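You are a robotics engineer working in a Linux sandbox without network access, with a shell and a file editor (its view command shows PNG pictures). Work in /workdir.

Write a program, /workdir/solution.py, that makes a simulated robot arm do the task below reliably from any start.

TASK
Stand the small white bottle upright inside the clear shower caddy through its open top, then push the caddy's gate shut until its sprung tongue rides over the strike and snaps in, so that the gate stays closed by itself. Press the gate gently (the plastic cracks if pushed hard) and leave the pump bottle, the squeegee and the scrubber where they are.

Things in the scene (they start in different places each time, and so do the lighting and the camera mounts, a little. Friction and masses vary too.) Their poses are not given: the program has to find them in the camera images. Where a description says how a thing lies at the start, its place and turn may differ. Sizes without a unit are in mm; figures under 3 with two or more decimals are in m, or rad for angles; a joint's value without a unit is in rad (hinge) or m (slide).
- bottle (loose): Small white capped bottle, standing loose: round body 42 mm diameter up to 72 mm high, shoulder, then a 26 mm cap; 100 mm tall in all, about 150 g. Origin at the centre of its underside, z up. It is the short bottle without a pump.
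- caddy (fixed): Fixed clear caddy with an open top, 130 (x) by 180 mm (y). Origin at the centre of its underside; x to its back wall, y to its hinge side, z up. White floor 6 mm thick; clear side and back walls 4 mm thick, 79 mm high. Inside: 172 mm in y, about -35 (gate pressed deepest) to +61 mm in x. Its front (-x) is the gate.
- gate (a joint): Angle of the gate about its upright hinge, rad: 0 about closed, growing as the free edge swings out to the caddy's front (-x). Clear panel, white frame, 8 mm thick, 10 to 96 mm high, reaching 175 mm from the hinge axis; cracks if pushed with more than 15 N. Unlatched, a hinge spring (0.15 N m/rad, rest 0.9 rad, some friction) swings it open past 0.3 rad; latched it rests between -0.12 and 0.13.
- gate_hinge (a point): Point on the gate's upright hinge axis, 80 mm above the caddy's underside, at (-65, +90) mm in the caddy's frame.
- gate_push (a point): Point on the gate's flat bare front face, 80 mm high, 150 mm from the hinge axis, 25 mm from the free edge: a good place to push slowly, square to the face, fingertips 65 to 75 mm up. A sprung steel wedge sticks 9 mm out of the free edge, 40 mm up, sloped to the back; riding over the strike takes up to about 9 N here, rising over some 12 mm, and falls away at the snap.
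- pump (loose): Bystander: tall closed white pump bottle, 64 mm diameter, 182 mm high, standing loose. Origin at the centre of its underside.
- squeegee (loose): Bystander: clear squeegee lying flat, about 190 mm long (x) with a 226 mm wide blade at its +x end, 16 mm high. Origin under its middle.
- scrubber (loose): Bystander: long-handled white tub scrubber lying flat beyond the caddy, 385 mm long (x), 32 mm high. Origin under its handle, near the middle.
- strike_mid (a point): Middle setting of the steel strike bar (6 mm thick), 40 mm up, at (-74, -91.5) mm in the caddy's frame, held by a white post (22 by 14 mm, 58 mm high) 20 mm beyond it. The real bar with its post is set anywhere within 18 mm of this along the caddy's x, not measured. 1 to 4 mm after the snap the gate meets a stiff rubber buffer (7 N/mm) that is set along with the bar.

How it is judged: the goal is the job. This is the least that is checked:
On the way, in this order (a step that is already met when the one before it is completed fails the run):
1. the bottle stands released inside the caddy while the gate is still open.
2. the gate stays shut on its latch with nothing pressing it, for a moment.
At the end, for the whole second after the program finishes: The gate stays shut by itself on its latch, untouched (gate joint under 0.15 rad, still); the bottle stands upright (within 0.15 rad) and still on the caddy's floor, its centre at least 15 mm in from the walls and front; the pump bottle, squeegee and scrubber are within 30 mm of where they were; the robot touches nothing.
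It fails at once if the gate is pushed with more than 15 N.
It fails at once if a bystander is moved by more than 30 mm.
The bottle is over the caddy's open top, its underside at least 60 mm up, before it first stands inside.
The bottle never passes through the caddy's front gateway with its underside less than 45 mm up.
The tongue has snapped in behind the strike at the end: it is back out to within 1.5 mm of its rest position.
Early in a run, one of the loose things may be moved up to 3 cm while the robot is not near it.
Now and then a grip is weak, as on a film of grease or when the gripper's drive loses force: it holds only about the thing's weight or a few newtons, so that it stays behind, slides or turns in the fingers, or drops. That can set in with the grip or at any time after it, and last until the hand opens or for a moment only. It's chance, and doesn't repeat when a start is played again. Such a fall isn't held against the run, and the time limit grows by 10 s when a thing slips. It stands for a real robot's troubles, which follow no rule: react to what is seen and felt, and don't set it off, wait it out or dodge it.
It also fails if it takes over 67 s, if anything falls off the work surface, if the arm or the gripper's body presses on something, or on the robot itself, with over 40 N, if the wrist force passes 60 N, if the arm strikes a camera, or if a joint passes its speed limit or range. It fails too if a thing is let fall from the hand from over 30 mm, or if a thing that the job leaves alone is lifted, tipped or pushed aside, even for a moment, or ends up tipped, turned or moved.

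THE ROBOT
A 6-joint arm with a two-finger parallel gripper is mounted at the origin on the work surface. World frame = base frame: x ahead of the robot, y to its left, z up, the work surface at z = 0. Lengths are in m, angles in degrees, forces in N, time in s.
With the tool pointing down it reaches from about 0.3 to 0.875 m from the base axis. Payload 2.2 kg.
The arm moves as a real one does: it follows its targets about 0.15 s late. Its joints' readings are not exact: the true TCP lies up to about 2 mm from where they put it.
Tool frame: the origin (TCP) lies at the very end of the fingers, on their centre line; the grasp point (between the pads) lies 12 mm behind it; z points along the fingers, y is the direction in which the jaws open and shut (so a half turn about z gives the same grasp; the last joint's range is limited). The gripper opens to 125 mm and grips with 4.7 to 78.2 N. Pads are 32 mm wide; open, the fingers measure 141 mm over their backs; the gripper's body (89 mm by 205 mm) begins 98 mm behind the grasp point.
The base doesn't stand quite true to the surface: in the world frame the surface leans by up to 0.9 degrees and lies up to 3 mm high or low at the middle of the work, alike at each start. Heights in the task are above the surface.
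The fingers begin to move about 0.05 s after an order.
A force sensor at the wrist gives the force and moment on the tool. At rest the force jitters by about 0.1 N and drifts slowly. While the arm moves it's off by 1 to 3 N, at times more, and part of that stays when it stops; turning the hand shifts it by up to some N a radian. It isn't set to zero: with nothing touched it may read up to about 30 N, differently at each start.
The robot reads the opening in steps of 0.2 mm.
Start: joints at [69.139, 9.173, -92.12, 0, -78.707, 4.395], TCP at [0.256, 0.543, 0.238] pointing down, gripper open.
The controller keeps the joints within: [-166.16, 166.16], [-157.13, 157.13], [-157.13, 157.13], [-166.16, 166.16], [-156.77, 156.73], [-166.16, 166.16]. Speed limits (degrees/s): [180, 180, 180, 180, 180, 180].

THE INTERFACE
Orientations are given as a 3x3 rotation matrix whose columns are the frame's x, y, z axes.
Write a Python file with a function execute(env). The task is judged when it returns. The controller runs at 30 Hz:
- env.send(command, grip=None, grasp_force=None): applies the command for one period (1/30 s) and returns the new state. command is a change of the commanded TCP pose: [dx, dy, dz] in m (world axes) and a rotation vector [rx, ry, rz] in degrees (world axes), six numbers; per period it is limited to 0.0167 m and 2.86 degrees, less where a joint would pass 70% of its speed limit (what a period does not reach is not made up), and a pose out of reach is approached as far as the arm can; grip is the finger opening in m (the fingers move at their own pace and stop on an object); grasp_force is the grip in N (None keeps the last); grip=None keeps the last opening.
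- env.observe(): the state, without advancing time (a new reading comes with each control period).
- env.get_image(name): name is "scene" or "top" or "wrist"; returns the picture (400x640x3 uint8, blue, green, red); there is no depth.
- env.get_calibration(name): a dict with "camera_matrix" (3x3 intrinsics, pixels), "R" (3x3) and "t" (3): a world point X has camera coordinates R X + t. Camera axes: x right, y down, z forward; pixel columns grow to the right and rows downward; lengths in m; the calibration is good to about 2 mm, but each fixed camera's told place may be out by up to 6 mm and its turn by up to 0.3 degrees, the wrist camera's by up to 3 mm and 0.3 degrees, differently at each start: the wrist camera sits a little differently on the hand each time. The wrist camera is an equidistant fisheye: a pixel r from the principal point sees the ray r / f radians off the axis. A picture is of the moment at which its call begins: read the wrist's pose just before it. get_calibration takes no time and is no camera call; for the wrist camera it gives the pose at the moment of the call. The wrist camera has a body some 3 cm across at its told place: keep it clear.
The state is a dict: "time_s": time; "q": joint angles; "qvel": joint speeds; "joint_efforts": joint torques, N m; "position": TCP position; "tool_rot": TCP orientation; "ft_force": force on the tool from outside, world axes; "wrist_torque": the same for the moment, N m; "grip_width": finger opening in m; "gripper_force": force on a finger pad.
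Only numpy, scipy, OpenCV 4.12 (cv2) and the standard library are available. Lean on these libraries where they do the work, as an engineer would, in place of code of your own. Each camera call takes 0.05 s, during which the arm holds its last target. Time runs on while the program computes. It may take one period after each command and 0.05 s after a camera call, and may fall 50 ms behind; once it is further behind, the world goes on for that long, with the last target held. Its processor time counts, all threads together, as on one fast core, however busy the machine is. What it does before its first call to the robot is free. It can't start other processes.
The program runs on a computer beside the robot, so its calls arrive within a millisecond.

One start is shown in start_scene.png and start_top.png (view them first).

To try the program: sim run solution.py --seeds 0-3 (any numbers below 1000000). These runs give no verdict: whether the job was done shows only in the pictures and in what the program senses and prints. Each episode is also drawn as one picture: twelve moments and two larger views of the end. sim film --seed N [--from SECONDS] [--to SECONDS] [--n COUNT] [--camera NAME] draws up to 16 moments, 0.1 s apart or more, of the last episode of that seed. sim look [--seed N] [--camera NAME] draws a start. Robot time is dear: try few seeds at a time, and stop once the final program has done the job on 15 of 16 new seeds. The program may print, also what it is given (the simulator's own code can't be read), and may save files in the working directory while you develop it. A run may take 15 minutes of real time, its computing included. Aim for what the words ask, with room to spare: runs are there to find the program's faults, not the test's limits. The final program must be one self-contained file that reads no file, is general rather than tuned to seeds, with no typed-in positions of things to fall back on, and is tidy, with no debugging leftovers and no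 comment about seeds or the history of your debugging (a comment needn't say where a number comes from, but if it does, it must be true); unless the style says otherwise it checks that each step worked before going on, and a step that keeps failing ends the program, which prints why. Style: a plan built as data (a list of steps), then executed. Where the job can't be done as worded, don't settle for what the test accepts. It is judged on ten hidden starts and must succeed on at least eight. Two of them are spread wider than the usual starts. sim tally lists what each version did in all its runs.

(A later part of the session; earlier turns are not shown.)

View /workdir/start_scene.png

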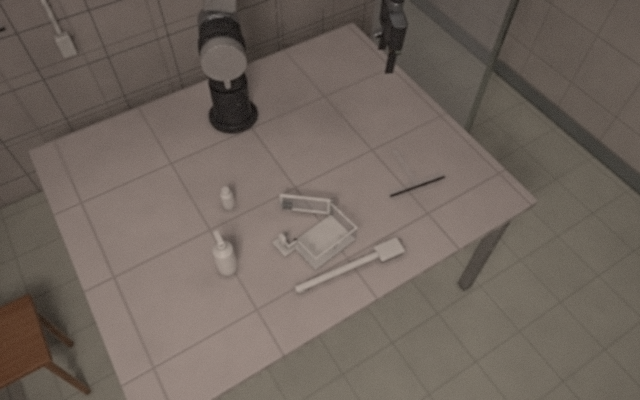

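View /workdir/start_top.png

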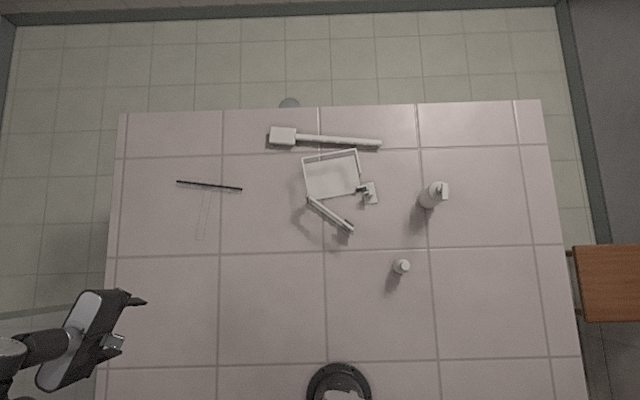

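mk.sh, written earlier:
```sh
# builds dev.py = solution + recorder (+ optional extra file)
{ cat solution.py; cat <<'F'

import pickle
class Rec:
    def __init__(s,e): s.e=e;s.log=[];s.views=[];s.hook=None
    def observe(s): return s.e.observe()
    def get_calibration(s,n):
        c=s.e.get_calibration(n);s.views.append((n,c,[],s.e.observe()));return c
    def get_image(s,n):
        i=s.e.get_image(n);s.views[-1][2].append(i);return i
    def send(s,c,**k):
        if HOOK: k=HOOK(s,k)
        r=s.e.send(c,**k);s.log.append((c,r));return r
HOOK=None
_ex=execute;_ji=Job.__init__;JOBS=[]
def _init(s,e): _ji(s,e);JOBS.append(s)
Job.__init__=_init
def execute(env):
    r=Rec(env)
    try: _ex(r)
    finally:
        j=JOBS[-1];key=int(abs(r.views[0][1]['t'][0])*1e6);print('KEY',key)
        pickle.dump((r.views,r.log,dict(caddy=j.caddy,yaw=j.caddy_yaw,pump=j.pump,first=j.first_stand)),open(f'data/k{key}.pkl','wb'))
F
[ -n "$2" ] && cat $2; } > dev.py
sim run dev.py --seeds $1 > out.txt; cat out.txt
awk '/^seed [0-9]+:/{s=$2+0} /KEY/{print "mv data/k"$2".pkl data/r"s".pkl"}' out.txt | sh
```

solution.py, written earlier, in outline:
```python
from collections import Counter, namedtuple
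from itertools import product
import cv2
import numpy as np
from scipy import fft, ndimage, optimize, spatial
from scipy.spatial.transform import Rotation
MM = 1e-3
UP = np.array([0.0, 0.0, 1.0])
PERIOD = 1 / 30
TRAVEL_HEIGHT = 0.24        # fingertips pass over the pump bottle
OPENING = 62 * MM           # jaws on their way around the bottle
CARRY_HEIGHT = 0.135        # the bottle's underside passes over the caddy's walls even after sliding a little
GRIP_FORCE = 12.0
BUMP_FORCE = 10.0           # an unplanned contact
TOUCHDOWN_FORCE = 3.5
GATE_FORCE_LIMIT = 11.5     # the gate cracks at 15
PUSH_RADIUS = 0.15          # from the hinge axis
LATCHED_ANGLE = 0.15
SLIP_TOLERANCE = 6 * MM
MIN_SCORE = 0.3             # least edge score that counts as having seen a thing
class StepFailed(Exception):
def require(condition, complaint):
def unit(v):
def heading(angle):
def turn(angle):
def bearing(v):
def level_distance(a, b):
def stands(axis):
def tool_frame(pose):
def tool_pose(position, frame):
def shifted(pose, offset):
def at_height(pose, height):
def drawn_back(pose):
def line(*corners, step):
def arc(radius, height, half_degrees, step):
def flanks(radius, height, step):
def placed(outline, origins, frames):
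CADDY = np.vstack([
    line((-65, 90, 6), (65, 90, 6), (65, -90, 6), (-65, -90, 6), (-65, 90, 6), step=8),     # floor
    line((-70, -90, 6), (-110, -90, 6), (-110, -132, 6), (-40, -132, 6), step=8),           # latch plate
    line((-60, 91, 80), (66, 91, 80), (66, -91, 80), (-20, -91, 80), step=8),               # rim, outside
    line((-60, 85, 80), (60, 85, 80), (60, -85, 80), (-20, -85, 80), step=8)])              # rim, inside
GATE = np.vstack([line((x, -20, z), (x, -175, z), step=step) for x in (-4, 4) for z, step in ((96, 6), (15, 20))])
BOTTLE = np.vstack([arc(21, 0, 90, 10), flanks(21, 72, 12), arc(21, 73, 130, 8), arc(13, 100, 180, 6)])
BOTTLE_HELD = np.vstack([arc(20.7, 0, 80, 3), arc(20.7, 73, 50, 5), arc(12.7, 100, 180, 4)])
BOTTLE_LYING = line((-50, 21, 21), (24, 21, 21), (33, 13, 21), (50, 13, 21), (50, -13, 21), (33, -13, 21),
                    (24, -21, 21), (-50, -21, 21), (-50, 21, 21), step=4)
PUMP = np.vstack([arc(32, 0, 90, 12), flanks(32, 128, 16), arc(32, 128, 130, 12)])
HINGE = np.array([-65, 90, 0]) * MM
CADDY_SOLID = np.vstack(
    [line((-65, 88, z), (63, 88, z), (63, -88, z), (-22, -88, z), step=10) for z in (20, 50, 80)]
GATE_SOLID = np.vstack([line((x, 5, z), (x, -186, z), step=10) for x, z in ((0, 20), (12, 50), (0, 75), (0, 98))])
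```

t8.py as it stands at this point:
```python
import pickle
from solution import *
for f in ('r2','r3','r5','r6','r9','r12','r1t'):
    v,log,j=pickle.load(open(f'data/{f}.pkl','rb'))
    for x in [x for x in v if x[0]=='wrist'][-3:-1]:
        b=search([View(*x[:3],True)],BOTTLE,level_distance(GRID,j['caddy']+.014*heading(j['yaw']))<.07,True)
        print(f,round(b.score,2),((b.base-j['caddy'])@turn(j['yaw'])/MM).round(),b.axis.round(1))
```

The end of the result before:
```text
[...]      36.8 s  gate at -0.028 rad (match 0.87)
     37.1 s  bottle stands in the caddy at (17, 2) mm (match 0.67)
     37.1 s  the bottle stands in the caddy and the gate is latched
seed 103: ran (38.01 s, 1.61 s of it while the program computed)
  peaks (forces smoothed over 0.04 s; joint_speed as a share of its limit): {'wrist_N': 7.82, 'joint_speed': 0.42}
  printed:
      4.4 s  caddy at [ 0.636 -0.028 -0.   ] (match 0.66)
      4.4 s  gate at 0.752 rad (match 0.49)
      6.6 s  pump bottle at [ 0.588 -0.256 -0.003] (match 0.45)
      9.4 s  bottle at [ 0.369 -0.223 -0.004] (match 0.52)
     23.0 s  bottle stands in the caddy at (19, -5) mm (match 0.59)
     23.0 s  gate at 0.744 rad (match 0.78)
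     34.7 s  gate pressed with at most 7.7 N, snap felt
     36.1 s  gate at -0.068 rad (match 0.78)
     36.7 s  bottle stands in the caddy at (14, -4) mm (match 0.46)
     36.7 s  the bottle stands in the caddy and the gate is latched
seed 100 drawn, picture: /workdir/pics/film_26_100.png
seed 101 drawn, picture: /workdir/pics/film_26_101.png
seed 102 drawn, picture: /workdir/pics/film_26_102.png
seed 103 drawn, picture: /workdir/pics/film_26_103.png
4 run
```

```bash
cd /workdir; md5sum solution.py; sim run solution.py --seeds 104-109 | tee o2.txt; sim film --seed 100 --from 11.5 --to 15 --n 12 --camera wrist
```

View /workdir/pics/film_26_100.png

```text
d315f95bfad0f773e0ca413e983d303e  solution.py
seed 104: ran (37.14 s, 1.68 s of it while the program computed)
  peaks (forces smoothed over 0.04 s; joint_speed as a share of its limit): {'wrist_N': 7.21, 'joint_speed': 0.48}
  printed:
      4.3 s  caddy at [0.627 0.067 0.001] (match 0.68)
      4.3 s  gate at 1.100 rad (match 0.63)
      6.7 s  pump bottle at [ 0.602 -0.286 -0.003] (match 0.46)
      9.3 s  bottle at [ 0.486 -0.132 -0.003] (match 0.48)
     22.5 s  bottle stands in the caddy at (17, -1) mm (match 0.53)
     22.5 s  gate at 1.096 rad (match 0.82)
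     34.1 s  gate pressed with at most 7.3 N, snap felt
     35.4 s  gate at 0.028 rad (match 0.79)
     35.8 s  bottle stands in the caddy at (19, 3) mm (match 0.62)
     35.8 s  the bottle stands in the caddy and the gate is latched
seed 105: ran (36.38 s, 1.38 s of it while the program computed)
  peaks (forces smoothed over 0.04 s; joint_speed as a share of its limit): {'wrist_N': 8.0, 'joint_speed': 0.43}
  printed:
      4.0 s  caddy at [0.633 0.121 0.002] (match 0.72)
      4.0 s  gate at 0.812 rad (match 0.63)
      6.4 s  pump bottle at [ 0.417 -0.208 -0.004] (match 0.52)
      9.0 s  bottle at [ 0.592 -0.245 -0.003] (match 0.49)
     23.0 s  bottle stands in the caddy at (19, -4) mm (match 0.60)
     23.0 s  gate at 0.812 rad (match 0.84)
     33.3 s  gate pressed with at most 7.1 N, snap felt
     34.7 s  gate at 0.036 rad (match 0.80)
     35.1 s  bottle stands in the caddy at (18, 1) mm (match 0.62)
     35.1 s  the bottle stands in the caddy and the gate is latched
seed 106: ran (38.75 s, 1.45 s of it while the program computed)
  peaks (forces smoothed over 0.04 s; joint_speed as a share of its limit): {'wrist_N': 7.7, 'joint_speed': 0.38}
  printed:
      4.3 s  caddy at [0.689 0.057 0.002] (match 0.73)
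      4.3 s  gate at 0.688 rad (match 0.66)
      6.6 s  pump bottle at [ 0.612 -0.296 -0.009] (match 0.45)
      9.5 s  bottle at [ 0.373 -0.28  -0.004] (match 0.50)
     24.1 s  bottle stands in the caddy at (18, -2) mm (match 0.56)
     24.1 s  gate at 0.688 rad (match 0.64)
     35.6 s  gate pressed with at most 7.7 N, snap felt
     37.1 s  gate at -0.096 rad (match 0.71)
     37.5 s  bottle stands in the caddy at (18, -0) mm (match 0.57)
     37.5 s  the bottle stands in the caddy and the gate is latched
seed 107: ran (39.33 s, 1.52 s of it while the program computed)
  peaks (forces smoothed over 0.04 s; joint_speed as a share of its limit): {'wrist_N': 7.55, 'joint_speed': 0.56}
  printed:
      4.1 s  caddy at [0.653 0.157 0.   ] (match 0.68)
      4.1 s  gate at 0.980 rad (match 0.56)
      6.8 s  pump bottle at [ 0.566 -0.336 -0.002] (match 0.59)
      9.2 s  bottle at [ 0.467 -0.353 -0.003] (match 0.71)
     24.9 s  bottle stands in the caddy at (18, -2) mm (match 0.64)
     24.9 s  gate at 0.972 rad (match 0.70)
     36.2 s  gate pressed with at most 7.3 N, snap felt
     37.6 s  gate at 0.008 rad (match 0.87)
     38.0 s  bottle stands in the caddy at (18, 3) mm (match 0.55)
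     38.0 s  the bottle stands in the caddy and the gate is latched
seed 108: ran (35.81 s, 1.54 s of it while the program computed)
  peaks (forces smoothed over 0.04 s; joint_speed as a share of its limit): {'wrist_N': 6.94, 'joint_speed': 0.41}
  printed:
      4.5 s  caddy at [ 0.66  -0.037 -0.001] (match 0.80)
      4.5 s  gate at 0.828 rad (match 0.68)
      6.8 s  pump bottle at [ 0.6   -0.329 -0.01 ] (match 0.67)
      9.3 s  bottle at [ 0.509 -0.266 -0.004] (match 0.66)
     22.7 s  bottle stands in the caddy at (17, -3) mm (match 0.62)
     22.7 s  gate at 0.824 rad (match 0.87)
     32.8 s  gate pressed with at most 7.0 N, snap felt
     34.2 s  gate at 0.056 rad (match 0.80)
     34.5 s  bottle stands in the caddy at (17, 2) mm (match 0.63)
     34.5 s  the bottle stands in the caddy and the gate is latched
seed 109: ran (38.16 s, 1.12 s of it while the program computed)
  peaks (forces smoothed over 0.04 s; joint_speed as a share of its limit): {'wrist_N': 7.65, 'joint_speed': 0.45}
  printed:
      4.4 s  caddy at [0.701 0.001 0.001] (match 0.69)
      4.4 s  gate at 1.056 rad (match 0.53)
      7.0 s  pump bottle at [ 0.396 -0.214 -0.005] (match 0.53)
      9.6 s  bottle at [ 0.516 -0.29  -0.002] (match 0.55)
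     23.2 s  bottle stands in the caddy at (13, -3) mm (match 0.49)
     23.2 s  gate at 1.052 rad (match 0.77)
     35.2 s  gate pressed with at most 7.5 N, snap felt
     36.6 s  gate at -0.012 rad (match 0.72)
     36.9 s  bottle stands in the caddy at (14, -3) mm (match 0.51)
     36.9 s  the bottle stands in the caddy and the gate is latched
seed 104 drawn, picture: /workdir/pics/film_32_104.png
seed 105 drawn, picture: /workdir/pics/film_32_105.png
seed 106 drawn, picture: /workdir/pics/film_32_106.png
seed 107 drawn, picture: /workdir/pics/film_32_107.png
seed 108 drawn, picture: /workdir/pics/film_32_108.png
seed 109 drawn, picture: /workdir/pics/film_32_109.png
6 run
picture: /workdir/pics/part_1_100.png
```

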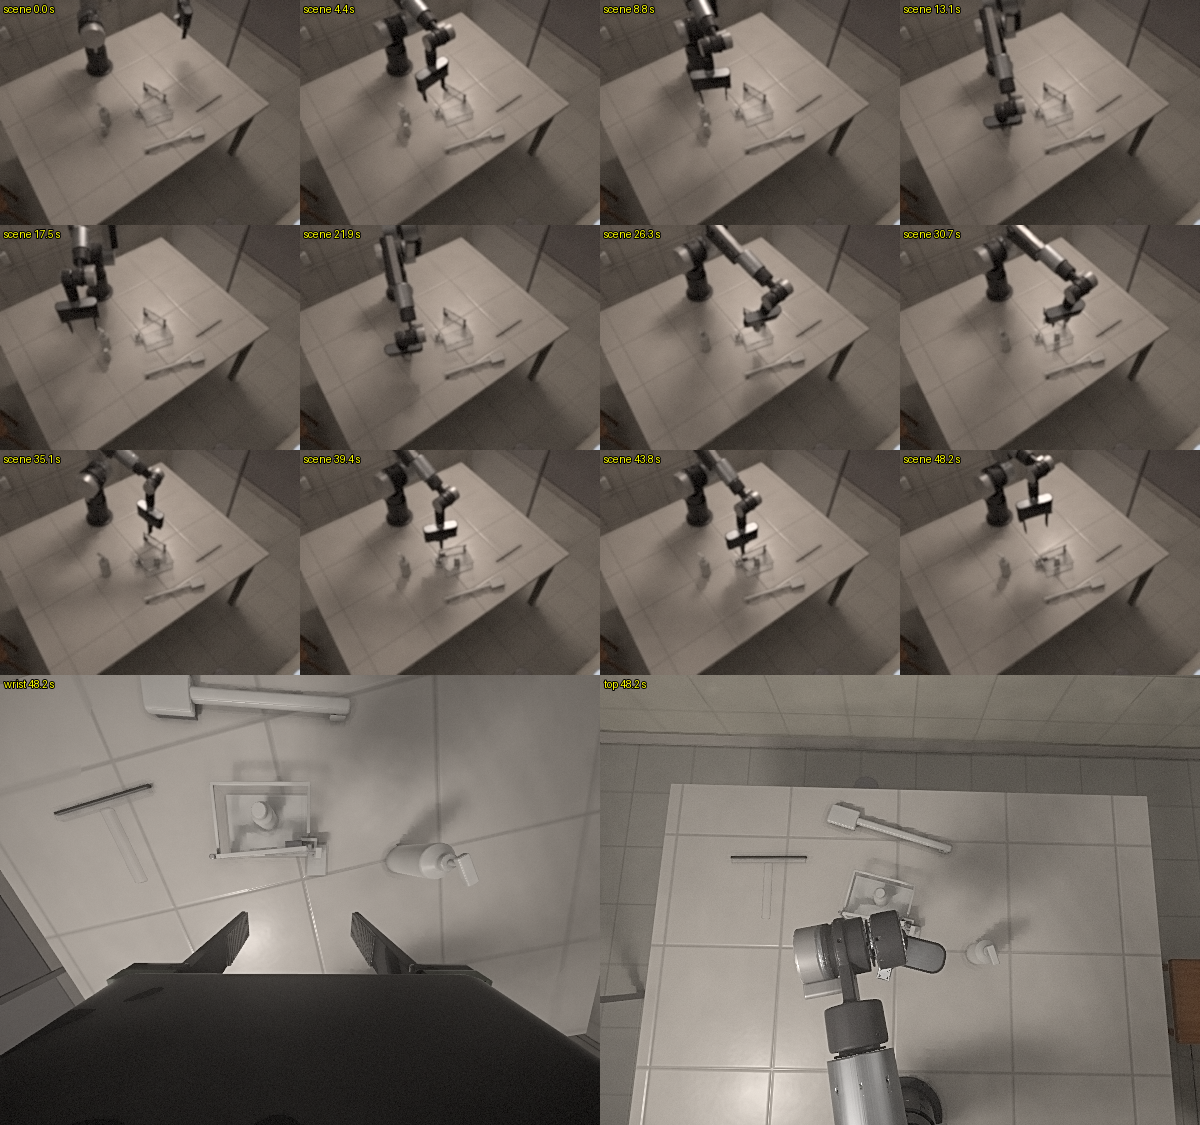

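View /workdir/pics/part_1_100.png

```bash
cd /workdir; md5sum solution.py; sim tally
```

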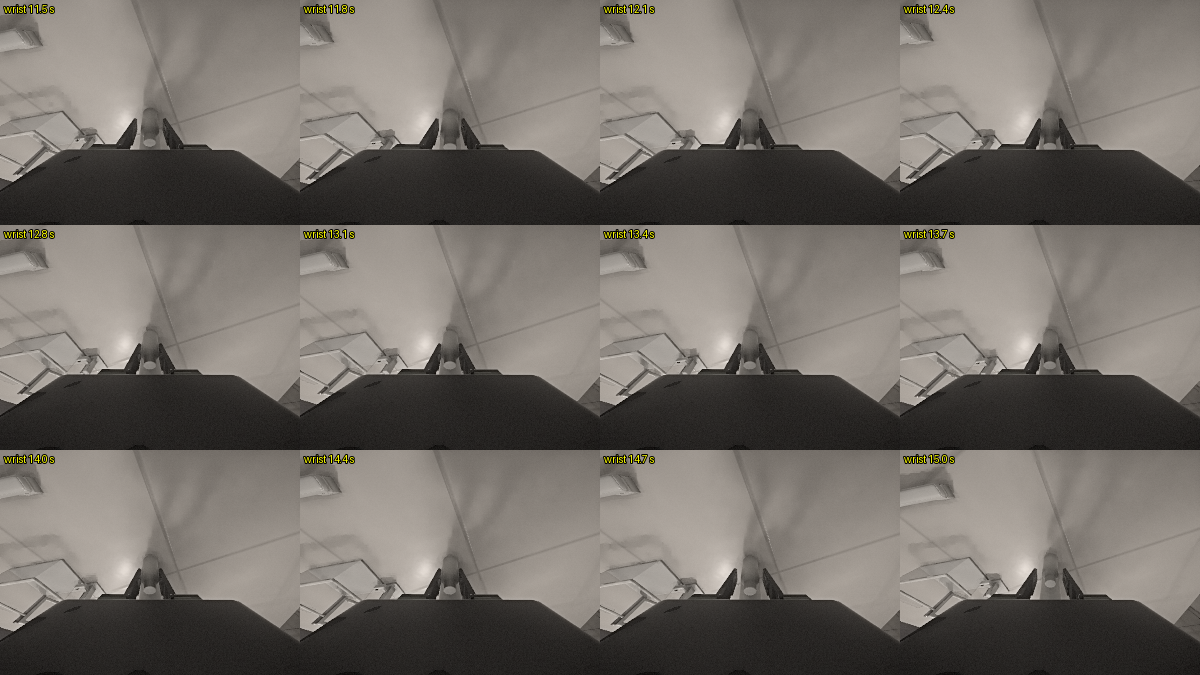

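```text
d315f95bfad0f773e0ca413e983d303e  solution.py
version 1, probe.py: 1 runs, on seeds 0; peak wrist force 1 N, highest fall 0 mm, largest shift of a thing to be left alone 0 mm
version 2, probe.py: 4 runs, on seeds 1-4; peak wrist force 2 N, highest fall 0 mm, largest shift of a thing to be left alone 0 mm
version 3, dev.py: 1 runs, on seeds 2; peak wrist force 10 N, highest fall 0 mm, largest shift of a thing to be left alone 0 mm
version 4, dev.py: 1 runs, on seeds 5; peak wrist force 10 N, highest fall 0 mm, largest shift of a thing to be left alone 0 mm
version 5, dev.py: 4 runs, on seeds 3,6,9,12; peak wrist force 8 N, highest fall 0 mm, largest shift of a thing to be left alone 0 mm
version 6, dev.py: 2 runs, on seeds 6,12; peak wrist force 8 N, highest fall 98 mm, largest shift of a thing to be left alone 0 mm
version 7, dev.py: 1 runs, on seeds 12; peak wrist force 7 N, highest fall 23 mm, largest shift of a thing to be left alone 0 mm
version 8, dev.py: 2 runs, on seeds 1,5; peak wrist force 5 N, highest fall 22 mm, largest shift of a thing to be left alone 12 mm
version 9, dev.py: 2 runs, on seeds 1,5; peak wrist force 7 N, highest fall 0 mm, largest shift of a thing to be left alone 0 mm
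version 10, dev.py: 2 runs, on seeds 1,5; peak wrist force 19 N, highest fall 17 mm, largest shift of a thing to be left alone 18 mm
version 11, dev.py: 2 runs, on seeds 1,5; peak wrist force 24 N, highest fall 19 mm, largest shift of a thing to be left alone 12 mm
version 12, solution.py as it stands: 10 runs, on seeds 100-109; peak wrist force 8 N, highest fall 0 mm, largest shift of a thing to be left alone 0 mm
```

```bash
cd /workdir; python3 - <<'E'
import pickle
from solution import *
for f in ('r5','r1'):
  v,log,j=pickle.load(open(f'data/{f}.pkl','rb'))
  for x in v:
    if x[0]=='wrist' and x[3]['position'][2]>.22:
        p=fit_standing([View(*x[:3],True)],PUMP,j['pump'],(25,25,.3))
        if p.score>.42: print(f,round(x[3]['time_s'],1),(p.base/MM).round(),round(p.score,2))
E
sim run solution.py --seeds 110-115 | tee o3.txt; sim tally | tail -1; python3 -c "
import cv2,numpy as np,glob
im=[cv2.putText(cv2.resize(cv2.imread(glob.glob(f'pics/film_*_{s}.png')[0])[715:935,130:410],None,fx=1.7,fy=1.7,interpolation=cv2.INTER_CUBIC),str(s),(5,25),0,.8,(0,255,255),2) for s in range(100,116)]
cv2.imwrite('m.png',np.vstack([np.hstack(im[i:i+4]) for i in range(0,16,4)]))"
```

View /workdir/m.png

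```text
r5 2.5 [ 617. -316.   -5.] 0.46
r5 3.6 [ 617. -316.   -5.] 0.5
r5 5.0 [ 616. -318.   -5.] 0.63
r5 6.1 [ 617. -317.   -5.] 0.52
r5 61.5 [ 618. -323.   -5.] 0.43
r5 72.9 [ 619. -327.   -5.] 0.59
r5 73.0 [ 618. -327.   -5.] 0.56
r1 5.5 [ 456. -210.   -4.] 0.67
r1 6.7 [ 457. -207.   -4.] 0.5
r1 8.0 [ 455. -207.   -4.] 0.52
r1 17.0 [ 455. -207.   -4.] 0.57
r1 49.9 [ 458. -207.   -4.] 0.42
r1 52.0 [ 455. -209.   -4.] 0.51
seed 110: ran (36.58 s, 1.41 s of it while the program computed)
  peaks (forces smoothed over 0.04 s; joint_speed as a share of its limit): {'wrist_N': 7.05, 'joint_speed': 0.41}
  printed:
      4.2 s  caddy at [0.6   0.021 0.001] (match 0.72)
      4.2 s  gate at 0.828 rad (match 0.62)
      6.5 s  pump bottle at [ 0.609 -0.28  -0.003] (match 0.62)
      9.0 s  bottle at [ 0.392 -0.372 -0.003] (match 0.60)
     23.4 s  bottle stands in the caddy at (15, -1) mm (match 0.67)
     23.4 s  gate at 0.824 rad (match 0.81)
     33.4 s  gate pressed with at most 7.0 N, snap felt
     34.8 s  gate at 0.060 rad (match 0.74)
     35.3 s  bottle stands in the caddy at (18, 2) mm (match 0.68)
     35.3 s  the bottle stands in the caddy and the gate is latched
seed 111: ran (38.73 s, 1.46 s of it while the program computed)
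  peaks (forces smoothed over 0.04 s; joint_speed as a share of its limit): {'wrist_N': 7.72, 'joint_speed': 0.56}
  printed:
      4.5 s  caddy at [ 0.67  -0.065 -0.   ] (match 0.73)
      4.5 s  gate at 1.072 rad (match 0.63)
      6.8 s  pump bottle at [ 0.593 -0.341 -0.008] (match 0.44)
      9.3 s  bottle at [ 0.419 -0.13  -0.003] (match 0.48)
     22.9 s  bottle stands in the caddy at (17, -3) mm (match 0.54)
     22.9 s  gate at 1.068 rad (match 0.84)
     35.5 s  gate pressed with at most 7.7 N, snap felt
     37.0 s  gate at -0.048 rad (match 0.84)
     37.4 s  bottle stands in the caddy at (18, 2) mm (match 0.54)
     37.4 s  the bottle stands in the caddy and the gate is latched
seed 112: ran (34.37 s, 1.23 s of it while the program computed)
  peaks (forces smoothed over 0.04 s; joint_speed as a share of its limit): {'wrist_N': 6.76, 'joint_speed': 0.42}
  printed:
      4.2 s  caddy at [0.678 0.014 0.002] (match 0.73)
      4.2 s  gate at 0.744 rad (match 0.69)
      6.5 s  pump bottle at [ 0.611 -0.253 -0.008] (match 0.58)
      9.1 s  bottle at [ 0.442 -0.174 -0.001] (match 0.62)
     22.5 s  bottle stands in the caddy at (18, -2) mm (match 0.49)
     22.5 s  gate at 0.744 rad (match 0.87)
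     31.3 s  gate pressed with at most 6.5 N, snap felt
     32.7 s  gate at 0.092 rad (match 0.79)
     33.1 s  bottle stands in the caddy at (17, 0) mm (match 0.43)
     33.1 s  the bottle stands in the caddy and the gate is latched
seed 113: ran (36.16 s, 1.76 s of it while the program computed)
  peaks (forces smoothed over 0.04 s; joint_speed as a share of its limit): {'wrist_N': 7.44, 'joint_speed': 0.39}
  printed:
      4.4 s  caddy at [0.681 0.034 0.002] (match 0.75)
      4.4 s  gate at 0.748 rad (match 0.67)
      6.8 s  pump bottle at [ 0.652 -0.28  -0.001] (match 0.57)
      9.3 s  bottle at [ 0.552 -0.204 -0.002] (match 0.57)
     22.7 s  bottle stands in the caddy at (15, 0) mm (match 0.51)
     22.7 s  gate at 0.744 rad (match 0.74)
     32.9 s  gate pressed with at most 7.3 N, snap felt
     34.3 s  gate at 0.012 rad (match 0.85)
     34.9 s  bottle stands in the caddy at (14, -2) mm (match 0.51)
     34.9 s  the bottle stands in the caddy and the gate is latched
seed 114: ran (36.54 s, 1.41 s of it while the program computed)
  peaks (forces smoothed over 0.04 s; joint_speed as a share of its limit): {'wrist_N': 7.85, 'joint_speed': 0.43}
  printed:
      4.7 s  caddy at [ 0.709 -0.108 -0.001] (match 0.70)
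      4.7 s  gate at 0.748 rad (match 0.51)
      7.0 s  pump bottle at [ 0.572 -0.32  -0.007] (match 0.51)
      9.6 s  bottle at [ 0.509 -0.099 -0.001] (match 0.63)
     22.5 s  bottle stands in the caddy at (16, -2) mm (match 0.59)
     22.5 s  gate at 0.752 rad (match 0.75)
     33.5 s  gate pressed with at most 7.8 N, snap felt
     34.9 s  gate at -0.012 rad (match 0.77)
     35.2 s  bottle stands in the caddy at (16, 1) mm (match 0.46)
     35.2 s  the bottle stands in the caddy and the gate is latched
seed 115: ran (36.78 s, 1.42 s of it while the program computed)
  peaks (forces smoothed over 0.04 s; joint_speed as a share of its limit): {'wrist_N': 6.79, 'joint_speed': 0.53}
  printed:
      4.5 s  caddy at [ 0.648 -0.039 -0.003] (match 0.68)
      4.5 s  gate at 1.056 rad (match 0.62)
      6.8 s  pump bottle at [ 0.605 -0.265 -0.004] (match 0.59)
      9.2 s  bottle at [ 0.51  -0.314 -0.007] (match 0.60)
     24.0 s  bottle stands in the caddy at (18, -2) mm (match 0.56)
     24.0 s  gate at 1.056 rad (match 0.82)
     33.8 s  gate pressed with at most 6.6 N, snap felt
     35.2 s  gate at 0.108 rad (match 0.78)
     35.5 s  bottle stands in the caddy at (18, 2) mm (match 0.56)
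     35.5 s  the bottle stands in the caddy and the gate is latched
seed 110 drawn, picture: /workdir/pics/film_38_110.png
seed 111 drawn, picture: /workdir/pics/film_38_111.png
seed 112 drawn, picture: /workdir/pics/film_38_112.png
seed 113 drawn, picture: /workdir/pics/film_38_113.png
seed 114 drawn, picture: /workdir/pics/film_38_114.png
seed 115 drawn, picture: /workdir/pics/film_38_115.png
6 run
version 12, solution.py as it stands: 16 runs, on seeds 100-115; peak wrist force 8 N, highest fall 0 mm, largest shift of a thing to be left alone 0 mm
```

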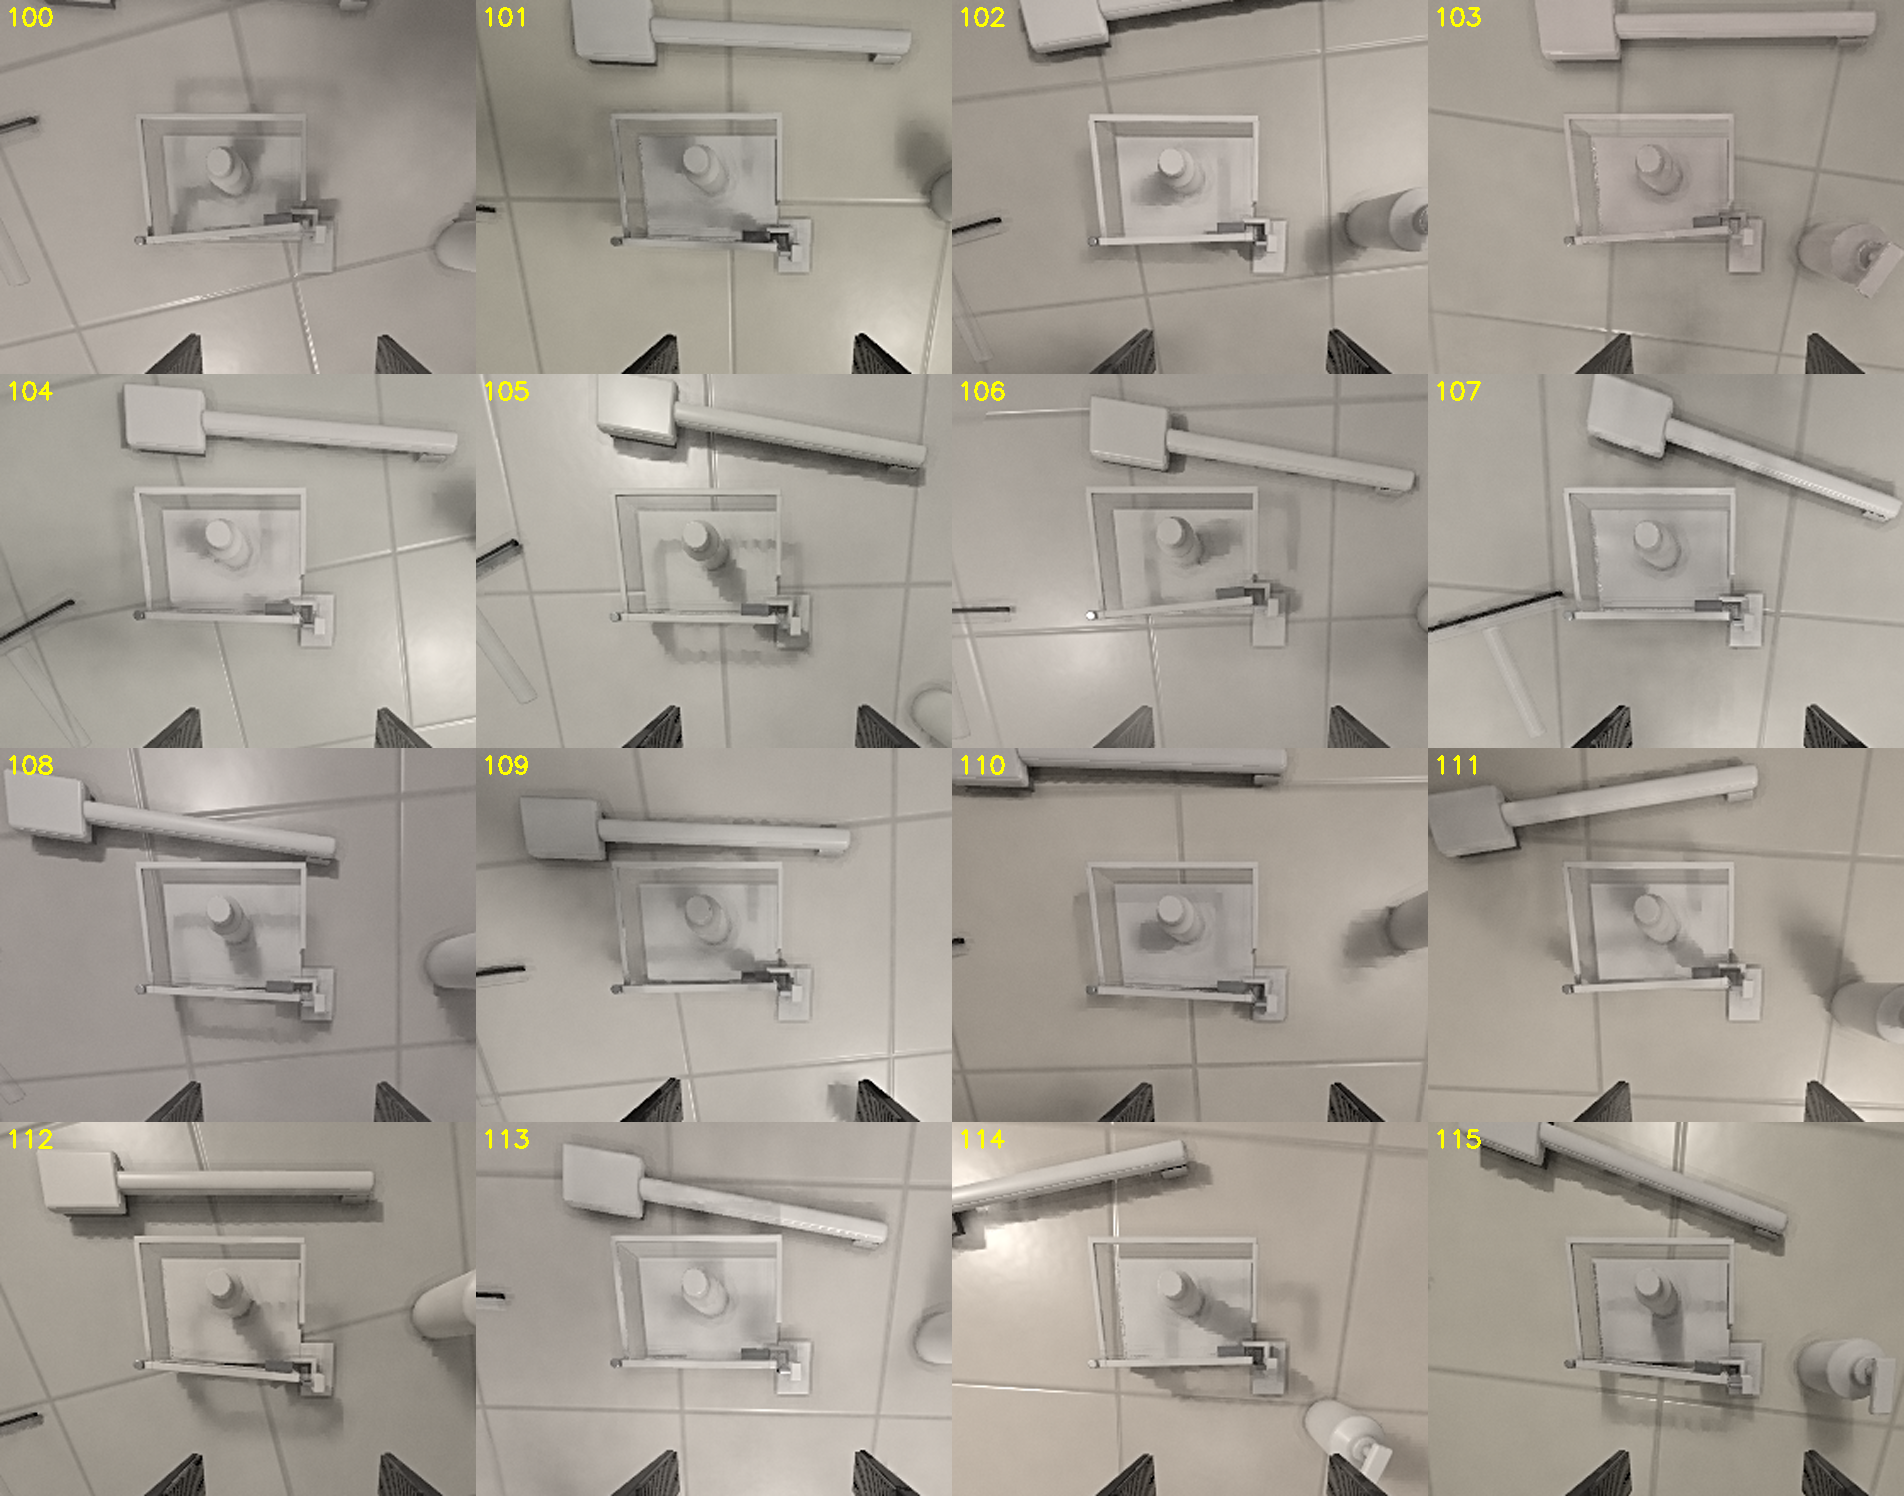

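```bash
cd /workdir; md5sum solution.py; grep -nEi 'DBG|debug|pickle|open\(|print\(|seed' solution.py; rm -rf e?.py t?.py x?.py ed.py vis.py kin.py fl.py plot.py probe.py dev.py mk.sh o?.png o?.txt out.txt m.png m12.png z.png data __pycache__; ls
```

```text
d315f95bfad0f773e0ca413e983d303e  solution.py
245:            maxiter=15, tol=0.005, seed=0, polish=False, vectorized=True, updating="deferred")
481:        print(f"{self.robot.env.observe()['time_s']:5.1f} s  {text}")
pics
solution.py
start_scene.png
start_top.png
```

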